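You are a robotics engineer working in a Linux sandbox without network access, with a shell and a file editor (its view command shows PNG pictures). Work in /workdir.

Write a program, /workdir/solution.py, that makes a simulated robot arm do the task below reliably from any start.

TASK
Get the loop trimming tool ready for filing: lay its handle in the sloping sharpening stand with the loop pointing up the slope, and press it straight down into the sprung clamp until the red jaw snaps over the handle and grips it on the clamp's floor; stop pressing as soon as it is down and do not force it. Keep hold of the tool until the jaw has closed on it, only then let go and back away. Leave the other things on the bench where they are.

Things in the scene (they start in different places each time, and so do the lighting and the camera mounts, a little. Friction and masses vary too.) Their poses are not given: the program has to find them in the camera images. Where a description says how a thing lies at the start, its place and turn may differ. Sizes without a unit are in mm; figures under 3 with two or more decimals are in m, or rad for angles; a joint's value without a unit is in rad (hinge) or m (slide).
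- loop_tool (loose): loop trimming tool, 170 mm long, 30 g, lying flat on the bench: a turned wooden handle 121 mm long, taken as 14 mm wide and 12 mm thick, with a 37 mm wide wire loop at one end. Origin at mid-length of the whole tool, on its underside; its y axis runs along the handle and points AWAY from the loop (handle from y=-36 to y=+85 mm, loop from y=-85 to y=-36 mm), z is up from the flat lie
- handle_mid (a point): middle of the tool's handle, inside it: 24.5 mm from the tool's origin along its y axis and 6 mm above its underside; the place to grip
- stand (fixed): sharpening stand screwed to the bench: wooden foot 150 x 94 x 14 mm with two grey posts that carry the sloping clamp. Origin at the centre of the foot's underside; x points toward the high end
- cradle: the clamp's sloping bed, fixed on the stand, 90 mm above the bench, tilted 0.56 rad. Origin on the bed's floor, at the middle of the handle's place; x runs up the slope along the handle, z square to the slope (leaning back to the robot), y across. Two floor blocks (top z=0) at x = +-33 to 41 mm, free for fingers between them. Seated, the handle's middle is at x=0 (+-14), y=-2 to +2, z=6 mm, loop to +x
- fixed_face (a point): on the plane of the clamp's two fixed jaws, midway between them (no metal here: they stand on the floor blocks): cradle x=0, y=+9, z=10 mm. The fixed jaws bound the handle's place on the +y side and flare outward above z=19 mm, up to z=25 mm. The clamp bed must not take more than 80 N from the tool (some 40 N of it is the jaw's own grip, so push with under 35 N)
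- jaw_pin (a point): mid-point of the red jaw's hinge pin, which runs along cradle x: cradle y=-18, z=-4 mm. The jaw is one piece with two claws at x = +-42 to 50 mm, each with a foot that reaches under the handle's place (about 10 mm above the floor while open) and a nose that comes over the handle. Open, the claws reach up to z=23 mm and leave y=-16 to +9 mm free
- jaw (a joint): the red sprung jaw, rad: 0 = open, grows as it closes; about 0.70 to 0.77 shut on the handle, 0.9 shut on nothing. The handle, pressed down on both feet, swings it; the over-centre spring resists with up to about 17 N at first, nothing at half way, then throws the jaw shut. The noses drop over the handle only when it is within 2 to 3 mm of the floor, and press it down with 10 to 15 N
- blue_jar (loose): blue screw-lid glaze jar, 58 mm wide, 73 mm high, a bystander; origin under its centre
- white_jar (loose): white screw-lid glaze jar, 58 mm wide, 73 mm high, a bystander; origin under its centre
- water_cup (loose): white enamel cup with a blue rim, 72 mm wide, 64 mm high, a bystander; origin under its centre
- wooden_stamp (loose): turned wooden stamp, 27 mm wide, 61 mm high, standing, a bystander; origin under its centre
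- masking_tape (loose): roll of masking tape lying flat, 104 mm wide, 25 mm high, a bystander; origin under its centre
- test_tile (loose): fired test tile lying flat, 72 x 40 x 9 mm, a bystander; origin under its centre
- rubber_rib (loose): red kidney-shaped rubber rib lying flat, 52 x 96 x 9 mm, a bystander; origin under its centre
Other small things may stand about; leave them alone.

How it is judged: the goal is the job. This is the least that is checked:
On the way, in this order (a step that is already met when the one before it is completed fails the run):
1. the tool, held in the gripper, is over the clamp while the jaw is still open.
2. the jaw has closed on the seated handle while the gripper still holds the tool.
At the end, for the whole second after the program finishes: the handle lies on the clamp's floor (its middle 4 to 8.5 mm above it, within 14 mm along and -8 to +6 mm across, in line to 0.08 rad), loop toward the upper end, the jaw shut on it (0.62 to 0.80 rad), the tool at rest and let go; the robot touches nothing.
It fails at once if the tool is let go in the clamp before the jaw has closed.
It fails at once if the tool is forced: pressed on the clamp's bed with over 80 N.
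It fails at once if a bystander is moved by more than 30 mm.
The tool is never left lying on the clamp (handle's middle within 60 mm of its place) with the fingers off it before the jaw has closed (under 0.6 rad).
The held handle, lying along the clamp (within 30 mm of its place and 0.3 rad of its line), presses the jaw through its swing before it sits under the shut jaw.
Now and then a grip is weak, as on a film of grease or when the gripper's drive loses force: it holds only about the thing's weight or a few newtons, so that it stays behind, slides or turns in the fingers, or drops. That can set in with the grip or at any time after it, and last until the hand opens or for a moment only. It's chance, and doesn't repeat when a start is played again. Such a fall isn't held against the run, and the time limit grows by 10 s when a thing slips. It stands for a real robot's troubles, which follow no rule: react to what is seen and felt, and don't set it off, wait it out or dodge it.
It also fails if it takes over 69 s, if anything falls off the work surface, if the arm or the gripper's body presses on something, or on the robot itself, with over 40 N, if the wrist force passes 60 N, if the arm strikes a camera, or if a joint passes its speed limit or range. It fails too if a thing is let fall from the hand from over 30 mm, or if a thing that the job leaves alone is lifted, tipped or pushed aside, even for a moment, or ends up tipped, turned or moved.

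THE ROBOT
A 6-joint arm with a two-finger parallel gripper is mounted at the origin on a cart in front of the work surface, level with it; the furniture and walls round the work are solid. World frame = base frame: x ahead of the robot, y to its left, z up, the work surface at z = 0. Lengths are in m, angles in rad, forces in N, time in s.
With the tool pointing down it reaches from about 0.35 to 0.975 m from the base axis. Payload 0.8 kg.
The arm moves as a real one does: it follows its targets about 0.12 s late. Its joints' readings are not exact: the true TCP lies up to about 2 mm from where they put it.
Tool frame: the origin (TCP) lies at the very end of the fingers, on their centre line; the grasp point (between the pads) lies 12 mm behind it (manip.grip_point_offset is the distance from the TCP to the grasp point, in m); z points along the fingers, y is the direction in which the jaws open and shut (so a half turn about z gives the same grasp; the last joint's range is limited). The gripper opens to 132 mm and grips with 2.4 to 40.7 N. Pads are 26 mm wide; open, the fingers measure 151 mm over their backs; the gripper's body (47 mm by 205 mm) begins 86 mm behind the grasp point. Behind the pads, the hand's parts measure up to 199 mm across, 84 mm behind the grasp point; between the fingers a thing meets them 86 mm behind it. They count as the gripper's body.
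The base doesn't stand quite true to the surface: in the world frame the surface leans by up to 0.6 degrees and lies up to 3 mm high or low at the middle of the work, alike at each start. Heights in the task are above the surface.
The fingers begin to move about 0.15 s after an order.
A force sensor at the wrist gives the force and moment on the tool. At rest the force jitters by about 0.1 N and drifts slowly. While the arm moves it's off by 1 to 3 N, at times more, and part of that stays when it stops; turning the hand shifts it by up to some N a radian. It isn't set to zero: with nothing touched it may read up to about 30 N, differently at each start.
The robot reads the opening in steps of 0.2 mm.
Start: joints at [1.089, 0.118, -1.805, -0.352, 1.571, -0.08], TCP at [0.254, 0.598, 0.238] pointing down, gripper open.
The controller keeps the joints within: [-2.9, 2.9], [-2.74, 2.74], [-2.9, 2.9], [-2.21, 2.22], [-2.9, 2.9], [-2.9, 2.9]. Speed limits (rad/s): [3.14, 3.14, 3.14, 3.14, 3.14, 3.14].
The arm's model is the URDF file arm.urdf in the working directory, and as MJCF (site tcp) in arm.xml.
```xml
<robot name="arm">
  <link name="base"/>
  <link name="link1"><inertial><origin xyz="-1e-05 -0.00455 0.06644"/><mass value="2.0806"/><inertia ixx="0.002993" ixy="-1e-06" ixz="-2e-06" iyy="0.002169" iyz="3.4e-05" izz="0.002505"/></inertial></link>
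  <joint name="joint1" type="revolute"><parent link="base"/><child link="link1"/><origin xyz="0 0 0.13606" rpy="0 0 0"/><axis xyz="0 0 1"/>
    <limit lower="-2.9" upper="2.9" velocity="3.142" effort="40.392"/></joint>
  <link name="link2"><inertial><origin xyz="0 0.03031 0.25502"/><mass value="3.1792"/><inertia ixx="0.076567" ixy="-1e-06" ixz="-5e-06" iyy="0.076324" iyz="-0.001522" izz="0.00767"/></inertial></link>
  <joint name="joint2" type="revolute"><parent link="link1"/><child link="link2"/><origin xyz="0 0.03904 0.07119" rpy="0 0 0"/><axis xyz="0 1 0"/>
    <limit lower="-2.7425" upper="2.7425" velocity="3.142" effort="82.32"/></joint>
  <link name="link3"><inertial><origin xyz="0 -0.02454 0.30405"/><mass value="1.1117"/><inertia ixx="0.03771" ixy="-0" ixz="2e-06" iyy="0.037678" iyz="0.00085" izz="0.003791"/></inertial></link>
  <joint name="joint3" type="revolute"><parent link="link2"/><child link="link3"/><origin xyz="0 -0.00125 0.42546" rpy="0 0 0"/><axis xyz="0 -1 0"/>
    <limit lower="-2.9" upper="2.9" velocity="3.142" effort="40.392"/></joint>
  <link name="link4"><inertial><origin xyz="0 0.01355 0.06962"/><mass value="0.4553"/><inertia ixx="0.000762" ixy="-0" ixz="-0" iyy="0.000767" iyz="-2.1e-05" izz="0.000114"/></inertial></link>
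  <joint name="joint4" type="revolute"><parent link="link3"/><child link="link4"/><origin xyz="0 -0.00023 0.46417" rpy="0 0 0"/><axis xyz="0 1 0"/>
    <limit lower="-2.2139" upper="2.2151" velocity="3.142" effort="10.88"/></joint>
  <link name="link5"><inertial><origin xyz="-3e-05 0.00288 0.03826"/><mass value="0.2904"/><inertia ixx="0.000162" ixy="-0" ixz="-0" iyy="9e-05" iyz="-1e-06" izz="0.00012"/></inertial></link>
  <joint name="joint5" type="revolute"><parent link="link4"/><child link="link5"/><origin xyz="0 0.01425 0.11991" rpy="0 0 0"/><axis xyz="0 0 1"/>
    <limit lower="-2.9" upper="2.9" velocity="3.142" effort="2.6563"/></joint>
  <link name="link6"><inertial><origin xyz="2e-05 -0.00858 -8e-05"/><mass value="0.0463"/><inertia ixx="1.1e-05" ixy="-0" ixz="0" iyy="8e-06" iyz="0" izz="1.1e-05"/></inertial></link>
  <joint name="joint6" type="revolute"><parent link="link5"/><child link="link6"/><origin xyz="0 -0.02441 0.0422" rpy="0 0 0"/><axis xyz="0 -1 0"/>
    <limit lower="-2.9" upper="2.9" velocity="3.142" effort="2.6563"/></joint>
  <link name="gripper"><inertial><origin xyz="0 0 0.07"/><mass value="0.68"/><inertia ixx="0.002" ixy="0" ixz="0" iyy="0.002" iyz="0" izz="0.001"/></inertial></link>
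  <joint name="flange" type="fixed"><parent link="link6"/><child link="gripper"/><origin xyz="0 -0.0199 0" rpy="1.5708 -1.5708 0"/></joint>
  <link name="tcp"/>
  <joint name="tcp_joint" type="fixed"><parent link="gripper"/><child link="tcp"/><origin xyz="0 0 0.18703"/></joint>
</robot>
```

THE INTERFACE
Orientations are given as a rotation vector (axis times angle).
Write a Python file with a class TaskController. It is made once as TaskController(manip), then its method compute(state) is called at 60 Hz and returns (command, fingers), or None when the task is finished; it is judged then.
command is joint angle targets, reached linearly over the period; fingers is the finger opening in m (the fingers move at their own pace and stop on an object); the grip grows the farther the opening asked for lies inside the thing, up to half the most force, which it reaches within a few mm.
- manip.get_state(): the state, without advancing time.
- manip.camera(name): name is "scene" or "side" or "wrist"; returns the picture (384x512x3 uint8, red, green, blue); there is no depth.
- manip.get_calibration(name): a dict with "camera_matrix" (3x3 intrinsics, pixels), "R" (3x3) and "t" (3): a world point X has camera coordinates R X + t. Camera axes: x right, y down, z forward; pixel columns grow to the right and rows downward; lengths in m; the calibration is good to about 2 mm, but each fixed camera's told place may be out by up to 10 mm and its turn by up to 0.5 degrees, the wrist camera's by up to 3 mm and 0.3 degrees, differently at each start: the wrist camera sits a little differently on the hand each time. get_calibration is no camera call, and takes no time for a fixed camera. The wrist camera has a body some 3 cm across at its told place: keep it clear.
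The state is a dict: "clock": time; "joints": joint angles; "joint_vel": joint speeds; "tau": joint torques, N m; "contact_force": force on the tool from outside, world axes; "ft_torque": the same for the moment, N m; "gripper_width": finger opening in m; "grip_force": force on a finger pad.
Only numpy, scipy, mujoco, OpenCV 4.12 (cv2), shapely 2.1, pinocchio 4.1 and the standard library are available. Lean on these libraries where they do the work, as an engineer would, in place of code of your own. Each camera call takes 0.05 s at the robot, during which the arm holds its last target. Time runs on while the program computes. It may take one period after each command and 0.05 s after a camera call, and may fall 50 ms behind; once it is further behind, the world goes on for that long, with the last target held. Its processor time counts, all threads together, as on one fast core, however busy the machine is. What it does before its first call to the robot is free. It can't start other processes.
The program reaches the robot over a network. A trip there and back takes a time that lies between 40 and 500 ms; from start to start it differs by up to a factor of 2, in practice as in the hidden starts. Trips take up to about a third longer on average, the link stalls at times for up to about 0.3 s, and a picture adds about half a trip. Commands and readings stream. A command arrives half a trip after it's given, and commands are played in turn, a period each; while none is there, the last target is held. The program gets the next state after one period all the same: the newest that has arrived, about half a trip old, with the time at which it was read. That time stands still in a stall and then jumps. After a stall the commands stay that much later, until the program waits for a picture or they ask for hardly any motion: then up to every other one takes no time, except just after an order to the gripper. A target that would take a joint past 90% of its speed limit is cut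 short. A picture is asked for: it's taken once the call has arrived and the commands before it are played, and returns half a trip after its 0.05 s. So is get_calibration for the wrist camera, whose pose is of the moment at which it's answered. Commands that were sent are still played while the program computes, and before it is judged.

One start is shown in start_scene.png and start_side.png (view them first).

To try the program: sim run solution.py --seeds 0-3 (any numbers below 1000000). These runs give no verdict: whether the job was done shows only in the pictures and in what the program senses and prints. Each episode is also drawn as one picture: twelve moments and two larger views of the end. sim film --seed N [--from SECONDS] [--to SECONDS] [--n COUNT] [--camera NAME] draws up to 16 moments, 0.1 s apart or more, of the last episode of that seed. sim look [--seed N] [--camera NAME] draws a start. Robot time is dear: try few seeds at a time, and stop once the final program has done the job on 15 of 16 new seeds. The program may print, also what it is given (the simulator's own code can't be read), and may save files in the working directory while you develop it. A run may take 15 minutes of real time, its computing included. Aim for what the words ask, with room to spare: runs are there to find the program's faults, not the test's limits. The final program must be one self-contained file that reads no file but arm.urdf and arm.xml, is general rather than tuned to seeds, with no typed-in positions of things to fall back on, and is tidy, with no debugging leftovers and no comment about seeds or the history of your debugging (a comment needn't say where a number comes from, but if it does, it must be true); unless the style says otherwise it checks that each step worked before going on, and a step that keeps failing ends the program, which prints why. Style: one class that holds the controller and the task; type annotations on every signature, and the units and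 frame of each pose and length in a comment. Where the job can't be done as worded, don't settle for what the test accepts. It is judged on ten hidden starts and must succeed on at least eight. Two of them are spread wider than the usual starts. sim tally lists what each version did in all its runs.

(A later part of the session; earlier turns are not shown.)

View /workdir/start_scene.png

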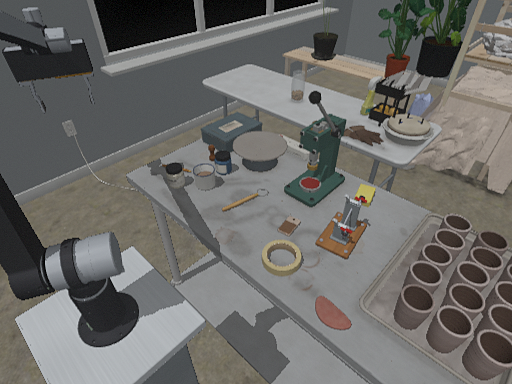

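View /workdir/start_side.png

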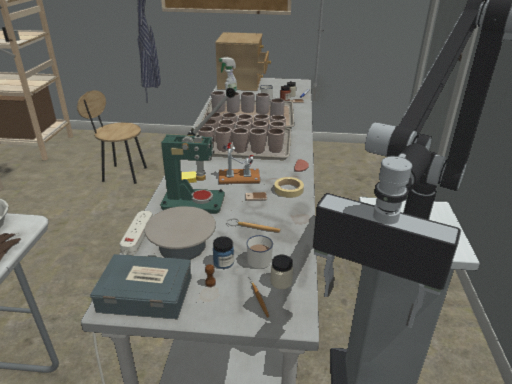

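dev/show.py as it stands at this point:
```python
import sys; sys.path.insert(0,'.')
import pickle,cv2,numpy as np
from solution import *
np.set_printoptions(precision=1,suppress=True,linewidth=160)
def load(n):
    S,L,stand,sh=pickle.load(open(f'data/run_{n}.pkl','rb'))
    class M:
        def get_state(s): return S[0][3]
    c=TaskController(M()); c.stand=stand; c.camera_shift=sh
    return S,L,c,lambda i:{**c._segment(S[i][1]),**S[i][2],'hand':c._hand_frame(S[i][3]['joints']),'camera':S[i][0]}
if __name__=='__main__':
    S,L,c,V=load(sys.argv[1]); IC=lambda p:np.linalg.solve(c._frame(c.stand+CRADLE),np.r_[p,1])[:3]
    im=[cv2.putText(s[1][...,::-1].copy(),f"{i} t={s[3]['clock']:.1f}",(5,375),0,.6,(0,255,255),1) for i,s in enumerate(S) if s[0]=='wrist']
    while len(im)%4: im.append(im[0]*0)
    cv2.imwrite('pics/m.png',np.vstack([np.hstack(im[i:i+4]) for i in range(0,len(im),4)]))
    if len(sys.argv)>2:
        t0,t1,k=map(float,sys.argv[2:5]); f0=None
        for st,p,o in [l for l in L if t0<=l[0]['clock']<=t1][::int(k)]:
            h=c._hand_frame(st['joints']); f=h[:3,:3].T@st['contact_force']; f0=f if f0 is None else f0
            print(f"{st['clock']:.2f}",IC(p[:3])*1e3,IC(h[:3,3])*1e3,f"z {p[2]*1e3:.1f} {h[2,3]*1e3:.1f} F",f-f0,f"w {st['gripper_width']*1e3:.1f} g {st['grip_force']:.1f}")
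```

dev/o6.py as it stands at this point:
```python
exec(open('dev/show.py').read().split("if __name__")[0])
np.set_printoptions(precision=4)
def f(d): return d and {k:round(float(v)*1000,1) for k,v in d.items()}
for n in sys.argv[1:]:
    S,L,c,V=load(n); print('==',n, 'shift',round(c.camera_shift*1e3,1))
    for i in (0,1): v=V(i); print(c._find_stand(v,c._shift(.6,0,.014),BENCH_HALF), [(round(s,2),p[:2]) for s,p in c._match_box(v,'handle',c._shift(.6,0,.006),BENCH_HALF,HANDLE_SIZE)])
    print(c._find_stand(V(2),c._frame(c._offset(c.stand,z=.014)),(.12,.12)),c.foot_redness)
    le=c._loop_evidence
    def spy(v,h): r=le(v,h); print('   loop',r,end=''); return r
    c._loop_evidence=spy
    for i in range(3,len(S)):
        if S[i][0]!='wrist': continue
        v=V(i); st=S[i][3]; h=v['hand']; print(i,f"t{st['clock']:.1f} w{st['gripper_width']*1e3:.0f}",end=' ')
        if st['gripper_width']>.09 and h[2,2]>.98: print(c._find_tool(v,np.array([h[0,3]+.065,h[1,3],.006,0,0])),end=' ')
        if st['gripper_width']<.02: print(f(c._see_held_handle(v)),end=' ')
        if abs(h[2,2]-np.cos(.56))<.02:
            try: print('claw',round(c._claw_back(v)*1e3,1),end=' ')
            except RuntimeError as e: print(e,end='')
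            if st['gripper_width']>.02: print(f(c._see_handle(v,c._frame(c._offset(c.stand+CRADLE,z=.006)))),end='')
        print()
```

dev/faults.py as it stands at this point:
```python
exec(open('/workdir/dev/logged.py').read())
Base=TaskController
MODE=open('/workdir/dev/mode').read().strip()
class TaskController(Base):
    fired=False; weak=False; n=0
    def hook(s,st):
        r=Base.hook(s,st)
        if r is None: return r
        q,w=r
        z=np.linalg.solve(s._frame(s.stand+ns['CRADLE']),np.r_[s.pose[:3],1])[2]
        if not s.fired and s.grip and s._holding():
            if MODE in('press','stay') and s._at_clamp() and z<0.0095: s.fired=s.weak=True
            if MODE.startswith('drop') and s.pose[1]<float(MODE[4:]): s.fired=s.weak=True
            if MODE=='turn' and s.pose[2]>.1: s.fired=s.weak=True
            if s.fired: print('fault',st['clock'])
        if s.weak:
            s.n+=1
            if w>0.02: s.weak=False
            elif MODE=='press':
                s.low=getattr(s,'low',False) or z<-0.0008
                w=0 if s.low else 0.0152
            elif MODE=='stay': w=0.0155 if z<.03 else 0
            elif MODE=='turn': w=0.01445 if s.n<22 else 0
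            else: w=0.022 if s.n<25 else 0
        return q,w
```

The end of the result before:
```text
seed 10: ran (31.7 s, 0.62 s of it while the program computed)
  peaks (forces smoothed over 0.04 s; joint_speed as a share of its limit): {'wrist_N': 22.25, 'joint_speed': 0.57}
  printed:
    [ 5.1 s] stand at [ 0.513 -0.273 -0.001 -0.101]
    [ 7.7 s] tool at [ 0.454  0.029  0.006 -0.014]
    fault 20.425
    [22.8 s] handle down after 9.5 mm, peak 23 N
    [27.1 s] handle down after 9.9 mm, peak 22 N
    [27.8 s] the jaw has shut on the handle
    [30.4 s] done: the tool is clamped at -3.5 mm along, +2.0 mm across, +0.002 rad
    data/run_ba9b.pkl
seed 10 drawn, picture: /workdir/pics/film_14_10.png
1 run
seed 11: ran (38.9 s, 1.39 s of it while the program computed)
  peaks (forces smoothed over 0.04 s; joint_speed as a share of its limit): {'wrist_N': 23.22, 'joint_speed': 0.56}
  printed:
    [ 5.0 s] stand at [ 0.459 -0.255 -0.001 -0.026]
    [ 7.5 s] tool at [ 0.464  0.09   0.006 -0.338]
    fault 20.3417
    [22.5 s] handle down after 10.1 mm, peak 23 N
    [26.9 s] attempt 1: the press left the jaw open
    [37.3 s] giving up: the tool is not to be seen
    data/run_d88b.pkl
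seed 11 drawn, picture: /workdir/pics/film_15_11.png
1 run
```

```bash
cd /workdir; python dev/show.py d88b 20 29.5 14 | cut -c1-130; python dev/o6.py d88b
```

View /workdir/pics/m.png

```text
20.00 [ 0.5  0.  11.3] [ 0.6 -0.  12.8] z 98.4 99.7 F [0. 0. 0.] w 14.0 g 20.3
20.24 [ 0.5  0.  10.1] [ 0.6 -0.  11.6] z 97.4 98.7 F [ 0.3 -0.1  0.4] w 14.0 g 20.3
20.48 [0.5 0.3 9. ] [ 0.9 -0.8 11. ] z 96.4 98.3 F [0.1 0.5 3.8] w 14.0 g 20.3
20.71 [0.4 0.8 7.8] [ 1.4 -0.9 10. ] z 95.3 97.8 F [-0.3 -0.5  1.2] w 14.7 g 0.1
20.94 [0.3 0.5 6.6] [1.1 0.8 8.1] z 94.3 96.0 F [-0.2  0.2  2.7] w 15.6 g 1.2
21.18 [0.2 0.1 5.5] [1.2 0.8 7.5] z 93.3 95.5 F [-1.   1.8  7.7] w 15.6 g 3.9
21.41 [ 0.1 -0.2  4.3] [1.5 0.7 7.1] z 92.2 95.4 F [-1.7  2.9 12.1] w 15.6 g 6.5
21.63 [-0.1 -0.3  3.2] [ 2.7 -0.   7. ] z 91.1 95.8 F [-2.6  3.8 15.4] w 15.6 g 8.2
21.88 [-0.5 -0.2  2. ] [ 3.4 -0.3  6.7] z 89.9 96.0 F [-3.4  4.7 19.7] w 15.8 g 10.5
22.12 [-1.   0.2  0.8] [ 3.6 -0.8  6.1] z 88.7 95.6 F [1.7 0.7 8.7] w 15.6 g 0.2
22.29 [-0.9  0.3 -0.3] [ 0.6 -0.6  1.5] z 87.8 90.1 F [ 0.8 -0.1  0.6] w 15.6 g 2.4
22.58 [-0.2 -0.1  0.2] [ 0.3 -0.4  0.9] z 88.6 89.4 F [-0.9  1.4  8.3] w 15.6 g 4.1
22.81 [ 0.3 -0.4  2.4] [ 0.4 -0.4  0.6] z 90.6 89.2 F [-1.2  2.1 11. ] w 15.6 g 5.2
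23.02 [ 0.3 -0.4  4.2] [ 0.2 -0.3  0.8] z 92.2 89.3 F [-0.1  0.5  6.6] w 15.6 g 5.0
23.28 [ 0.3 -0.4  4.4] [-1.   0.9  1.5] z 92.3 89.3 F [ 0.1  0.1 -0.5] w 15.6 g 4.4
23.73 [ 0.2 -0.2  3.4] [ 0.8 -0.7  4.2] z 91.6 92.5 F [ 0.1  0.4 -0.2] w 15.6 g 4.4
23.97 [0.1 0.2 2.3] [ 1.6 -1.   4.8] z 90.5 93.4 F [ 0.1  0.1 -0.2] w 15.6 g 4.4
24.20 [-0.   0.7  1.1] [ 1.  -1.1  3.7] z 89.4 92.2 F [-0.2  0.3 -0.1] w 15.6 g 4.4
24.43 [-0.   1.1 -0.1] [ 0.3 -0.3  1.7] z 88.5 90.1 F [0.4 0.3 0.3] w 15.6 g 4.4
24.67 [ 0.   1.1 -1.2] [0.5 0.1 0.8] z 87.5 89.5 F [-1.3  0.6  5.4] w 15.6 g 4.9
24.90 [-0.   1.1 -2.4] [1.1 0.1 0.5] z 86.5 89.5 F [-2.1  1.7 10.9] w 15.6 g 5.5
25.13 [-0.1  1.  -3.6] [1.5 0.1 0.2] z 85.4 89.5 F [-2.6  2.5 14.5] w 15.6 g 7.9
25.35 [-0.3  0.9 -4.7] [ 1.9  0.1 -0.1] z 84.3 89.4 F [-3.2  3.  18.8] w 15.6 g 9.7
25.60 [-0.5  0.9 -5.9] [ 2.6  0.2 -0.3] z 83.2 89.6 F [-3.5  3.7 20.4] w 15.8 g 11.1
25.83 [-0.9  0.8 -7.1] [ 3.5  0.2 -0.5] z 82.0 89.9 F [-4.   4.7 22.2] w 15.8 g 12.8
26.07 [-1.4  0.7 -8.2] [ 3.8  1.3 -1.5] z 80.8 89.2 F [-3.4  4.6 22. ] w 15.8 g 13.8
26.28 [-1.6  1.  -8.6] [-3.7  2.6 -8. ] z 80.4 79.8 F [-0.2 -0.5  3.9] w 15.6 g 0.2
26.52 [-1.5  2.3 -7.8] [ -3.6   3.2 -10.1] z 81.1 78.0 F [ 0.8 -0.3 -0.6] w 15.6 g 0.0
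26.99 [-1.5  2.3 -7.3] [-2.5  3.  -8.6] z 81.5 80.0 F [0.2 0.2 0.2] w 15.6 g 0.0
27.23 [-1.5  2.3  0.6] [-1.3  2.7 -6.8] z 88.2 82.0 F [ 0.7 -0.2  0.1] w 15.6 g 0.0
27.46 [-1.5  2.3 19.7] [3.4 0.6 3.7] z 104.4 93.4 F [0.5 0.3 0.4] w 15.6 g 0.0
27.70 [-1.5  2.3 45.3] [ 1.8  0.9 24.5] z 126.1 110.2 F [0.3 0.5 0.8] w 15.6 g 0.0
27.92 [-1.5  2.3 68.6] [ 1.7  1.  48.6] z 145.8 130.6 F [ 0.5 -0.4  0.3] w 2.5 g 0.0
28.09 [-1.5  2.3 82.1] [ 1.7  1.1 66.6] z 157.3 145.9 F [0.5 0.1 0.9] w 0.4 g 0.0
28.39 [-1.5  2.3 85. ] [-0.8  2.1 80.8] z 159.7 156.5 F [-0.1  0.  -0.3] w 0.4 g 0.0
28.63 [-1.5  2.3 85. ] [-1.3  2.2 85. ] z 159.7 159.8 F [0.3 0.  0.2] w 0.4 g 0.0
28.87 [-1.5  2.3 85. ] [-1.6  2.3 84.9] z 159.7 159.6 F [0.4 0.1 0.4] w 0.4 g 0.0
29.07 [-1.5  2.3 85. ] [-1.6  2.2 84.9] z 159.7 159.6 F [ 0.2 -0.1  0.4] w 27.9 g 0.0
== d88b shift 2.2
(0.6794039607048035, array([ 0.447, -0.255,  0.   ,  0.   ,  0.   ])) [(0.64, array([0.459, 0.087])), (0.34, array([ 0.447, -0.111])), (0.3, array([ 0.378, -0.063]))]
(0.5442098379135132, array([ 0.48 , -0.234,  0.   ,  0.   ,  0.   ])) [(0.58, array([0.486, 0.09 ])), (0.34, array([ 0.471, -0.096])), (0.33, array([ 0.396, -0.09 ]))]
(0.7663549184799194, array([ 0.4588, -0.2524, -0.0015, -0.0261,  0.    ])) {'scene': 0.5206547975540161, 'side': 0.5690453052520752, 'wrist': 0.538745105266571}
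3 t7.5 w110    loop 1.0   loop 0.025[ 0.4641  0.0917  0.006  -0.3383  0.    ] 
4 t12.7 w14 {'tail': -63.0, 'head': 72.0, 'y': -0.0, 'girth': 10.0, 'yaw': -4.2} 
5 t14.1 w14 {'tail': -63.0, 'head': 72.0, 'y': -0.0, 'girth': 10.0, 'yaw': -3.6} 
6 t16.9 w14 {'tail': -63.0, 'head': 72.0, 'y': 0.0, 'girth': 9.9, 'yaw': -4.6} claw -33.5 
7 t18.3 w14 {'tail': -63.0, 'head': 72.0, 'y': 0.0, 'girth': 9.9, 'yaw': -5.4} claw -33.0 
8 t23.6 w16 {'tail': -67.0, 'head': 67.0, 'y': -0.2, 'girth': 10.5, 'yaw': -2.3} claw -34.0 
9 t26.9 w16 {'tail': -67.0, 'head': 27.0, 'y': 0.1, 'girth': 8.6, 'yaw': 19.5} claw -33.0 
10 t29.4 w38 claw -33.5 None
11 t30.9 w110 None 
14 t33.5 w110 None 
15 t34.6 w110 None 
18 t36.9 w110 None
```

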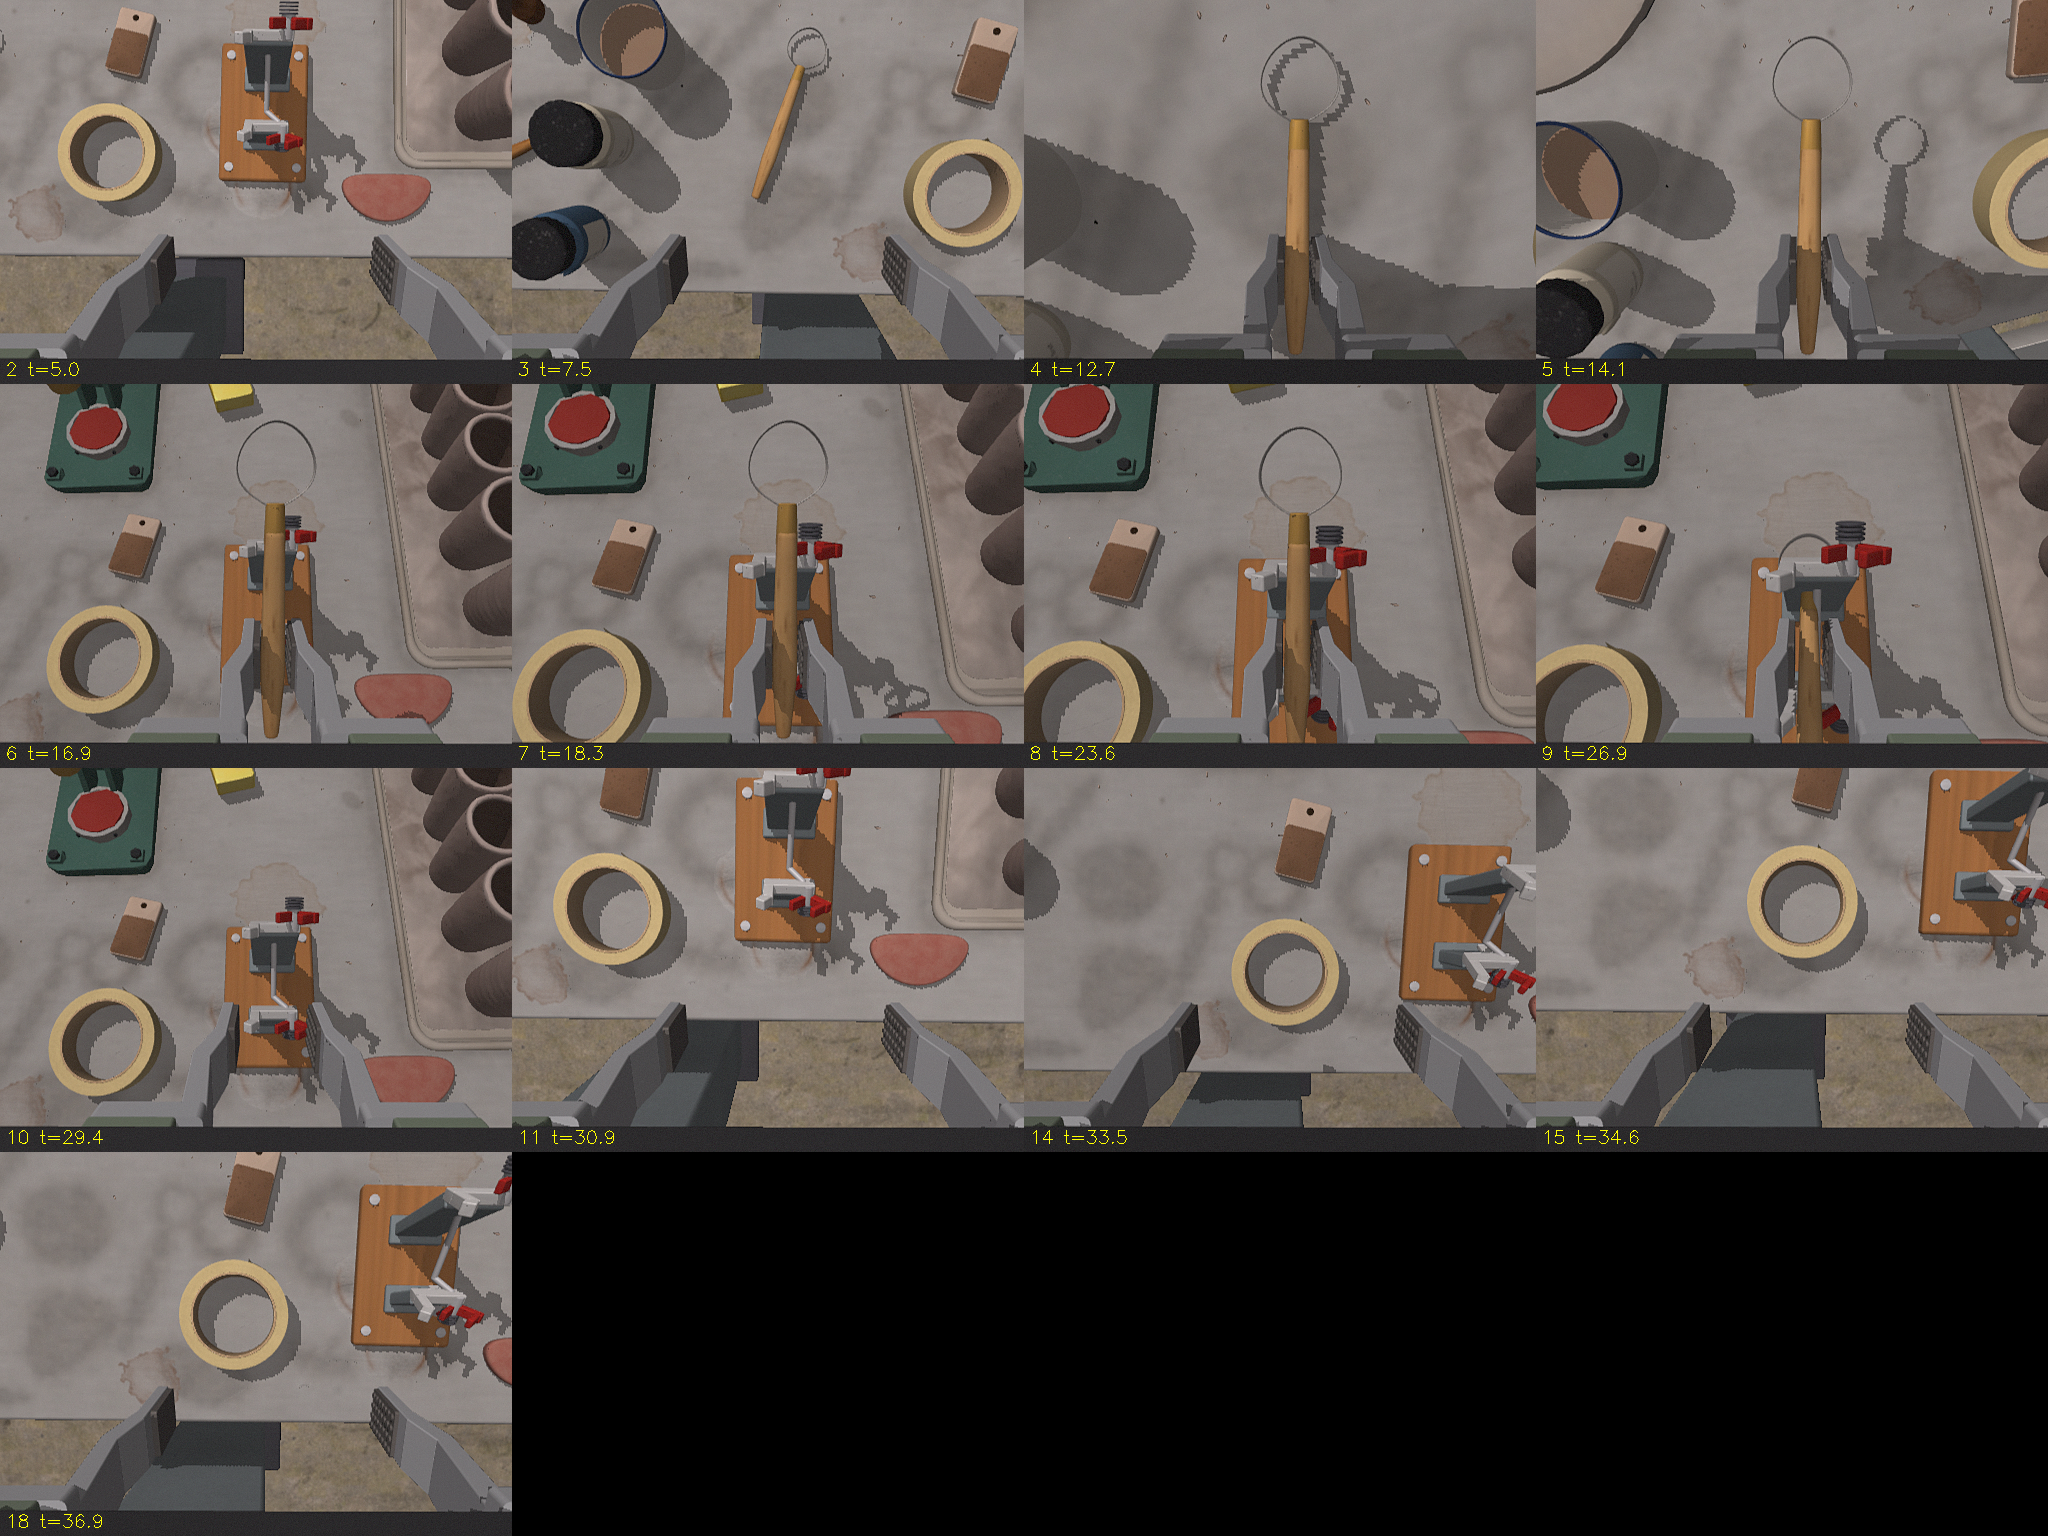

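```bash
cd /workdir; cat >> dev/faults.py <<'E'
    forced=False
    def _grip_trouble(s,view):
        r=Base._grip_trouble(s,view)
        if MODE=='lay' and not s.forced and s._at_clamp() and s.pose[2]<.13:
            s.forced=True; s.on_edge=True; return 'forced'
        return r
    def _press(s,line,rest):
        if MODE=='leave' and not s.forced:
            s.forced=True
            while s._force()[2]-rest[2]<2: yield from s._creep(z=-.008)
            s.opening=.03; yield from s._wait(.6); return False
        return (yield from Base._press(s,line,rest))
E
echo leave > dev/mode; sim run dev/faults.py --seeds 12; echo lay > dev/mode; sim run dev/faults.py --seeds 13;  echo turn > dev/mode; sim run dev/faults.py --seeds 14
```

```text
seed 12: ran (50.56 s, 1.25 s of it while the program computed)
  peaks (forces smoothed over 0.04 s; joint_speed as a share of its limit): {'wrist_N': 8.54, 'joint_speed': 0.61}
  printed:
    [ 4.6 s] stand at [ 0.521 -0.202  0.003 -0.2  ]
    [ 6.8 s] tool at [ 0.483  0.114  0.006 -0.136]
    [21.0 s] attempt 1: the press left the jaw open
    [24.4 s] tool at [ 0.393 -0.141  0.006 -0.13 ]
    [28.2 s] attempt 2: the fingers did not take the handle
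    [31.6 s] tool at [ 0.383 -0.16   0.006 -0.033]
    [35.3 s] attempt 3: the fingers did not take the handle
    [38.7 s] tool at [ 0.382 -0.163  0.006 -0.037]
    [42.4 s] attempt 4: the fingers did not take the handle
    [48.9 s] giving up: the tool is not to be seen
    data/run_2ce0.pkl
seed 12 drawn, picture: /workdir/pics/film_16_12.png
1 run
seed 13: ran (49.97 s, 0.72 s of it while the program computed)
  peaks (forces smoothed over 0.04 s; joint_speed as a share of its limit): {'wrist_N': 20.04, 'joint_speed': 0.59}
  printed:
    [ 4.6 s] stand at [ 0.6   -0.228  0.002  0.131]
    [ 7.0 s] tool at [0.513 0.075 0.006 0.252]
    [17.5 s] attempt 1: forced
    [29.6 s] tool at [0.517 0.076 0.006 0.251]
    [45.2 s] handle down after 10.8 mm, peak 21 N
    [46.3 s] the jaw has shut on the handle
    [48.6 s] done: the tool is clamped at -0.5 mm along, +3.1 mm across, +0.004 rad
    data/run_bfa8.pkl
seed 13 drawn, picture: /workdir/pics/film_17_13.png
1 run
seed 14: ran (39.46 s, 0.68 s of it while the program computed)
  peaks (forces smoothed over 0.04 s; joint_speed as a share of its limit): {'wrist_N': 17.99, 'joint_speed': 0.57}
  printed:
    [ 4.7 s] stand at [ 0.582 -0.264  0.001 -0.208]
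    [ 7.0 s] tool at [0.467 0.086 0.006 0.178]
    fault 14.0
    [16.0 s] attempt 1: the tool is gone from the fingers
    [18.0 s] tool at [ 0.458 -0.029  0.006  0.272]
    [34.9 s] handle down after 10.9 mm, peak 19 N
    [35.9 s] the jaw has shut on the handle
    [38.1 s] done: the tool is clamped at -2.0 mm along, +2.2 mm across, +0.000 rad
    data/run_acb7.pkl
seed 14 drawn, picture: /workdir/pics/film_18_14.png
1 run
```

```bash
cd /workdir; python dev/show.py 2ce0; sim film --seed 13 --from 17.5 --to 30 --n 16 --camera scene; ls -t pics | head -1
```

View /workdir/pics/m.png

```text
picture: /workdir/pics/part_2_13.png
part_2_13.png
```

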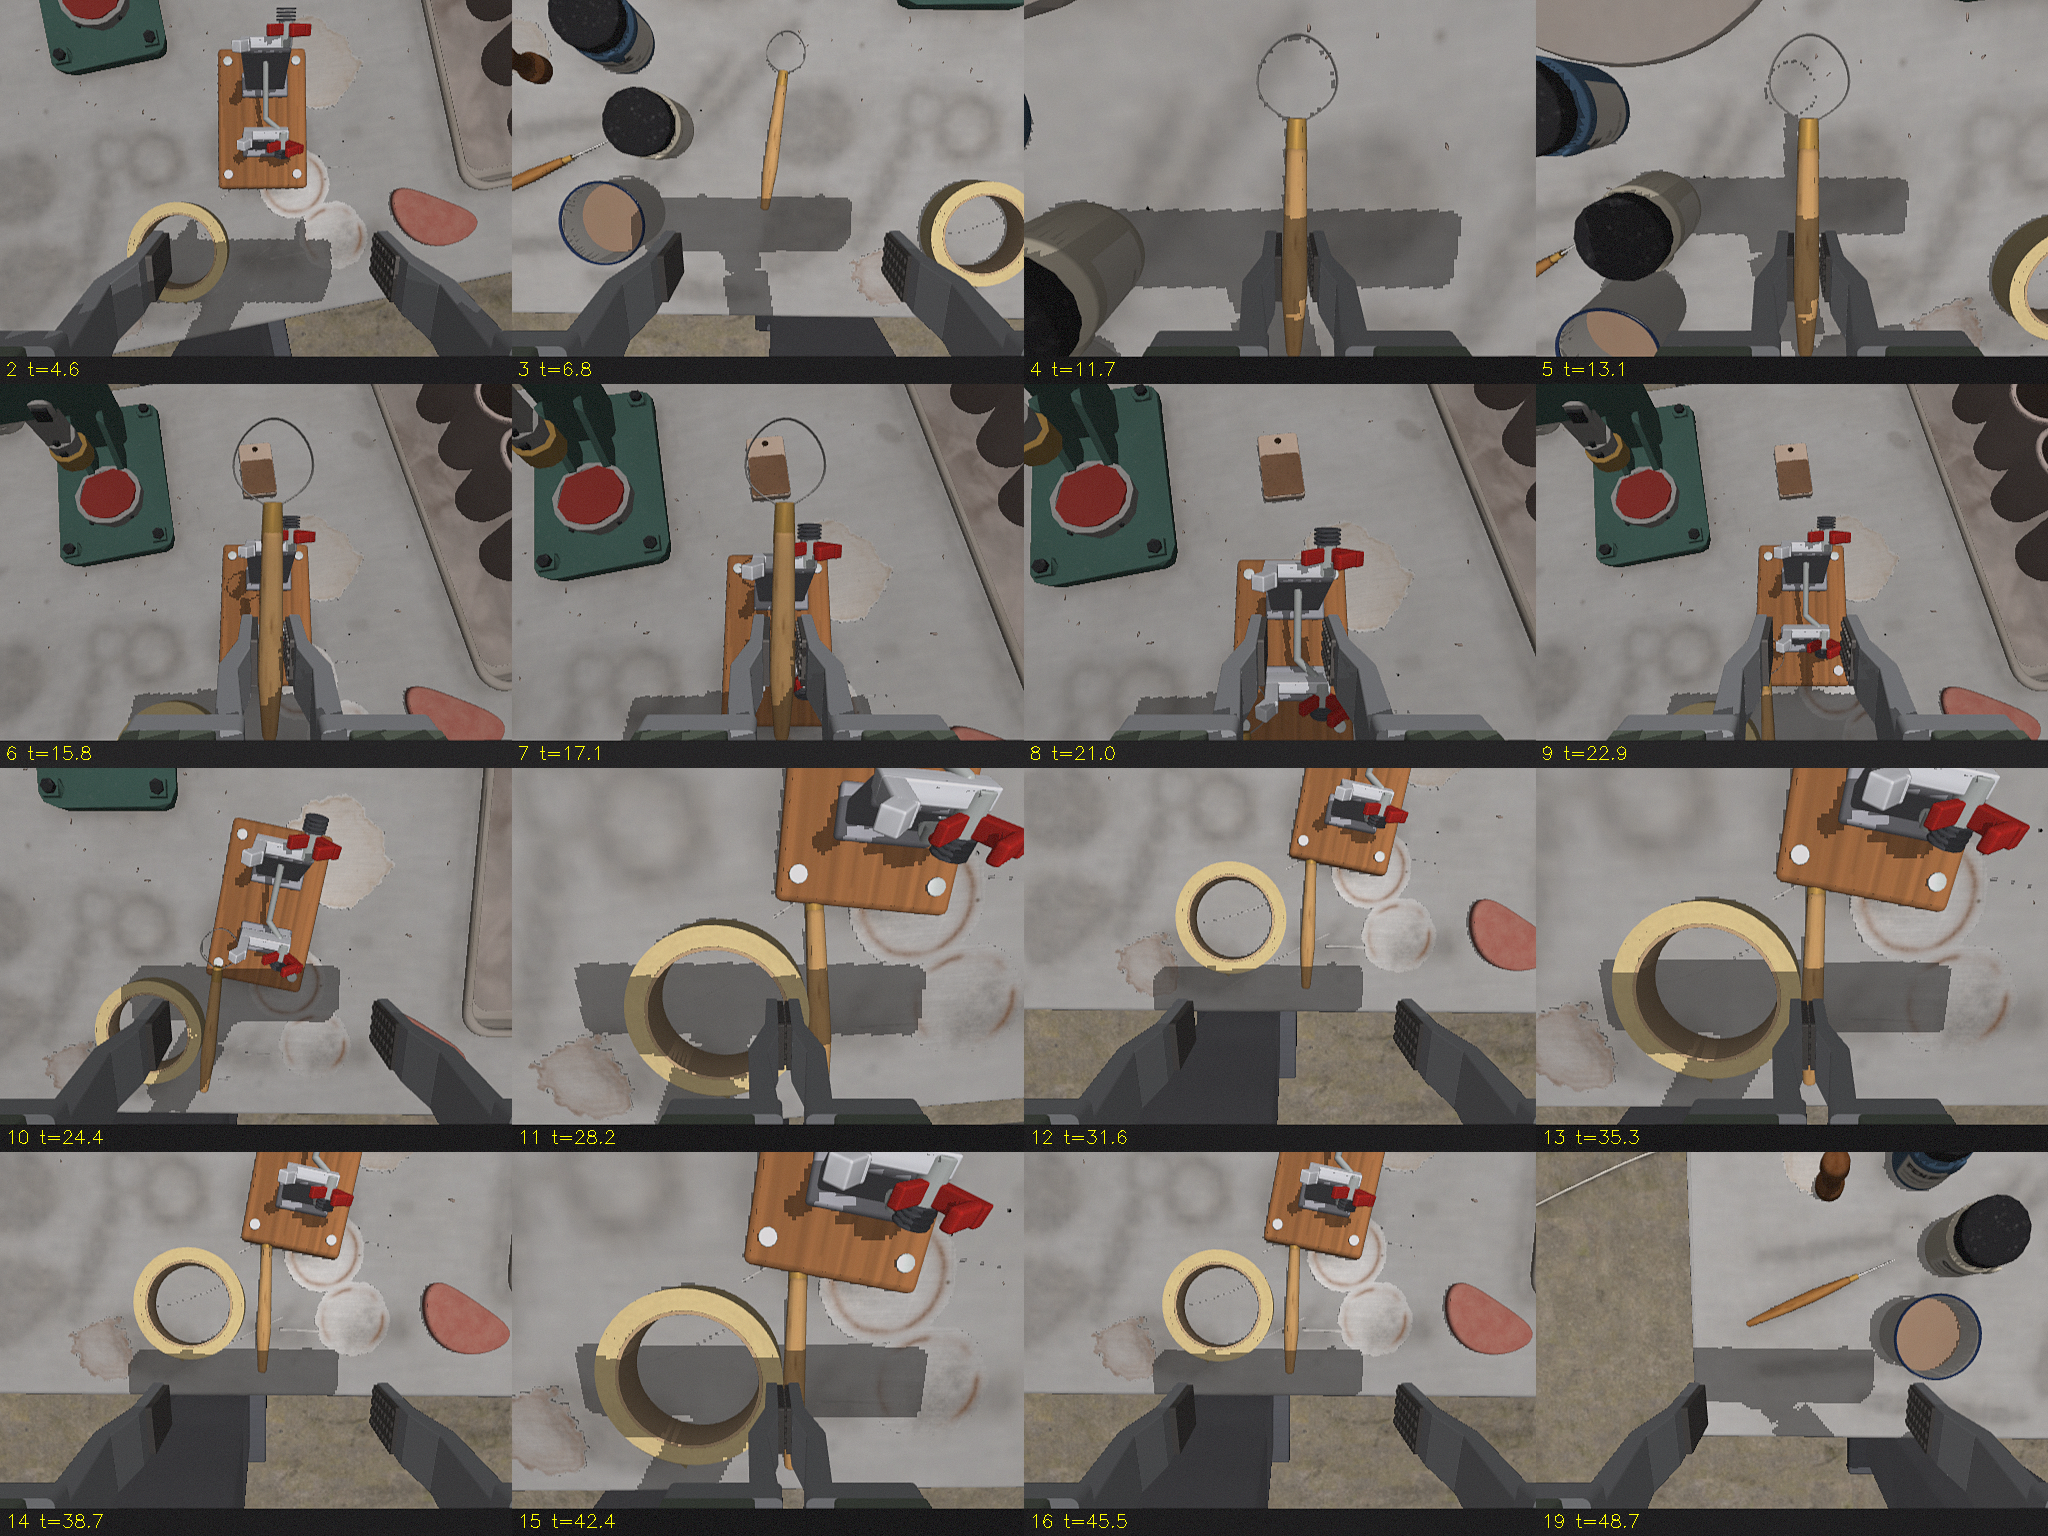

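View /workdir/pics/part_2_13.png

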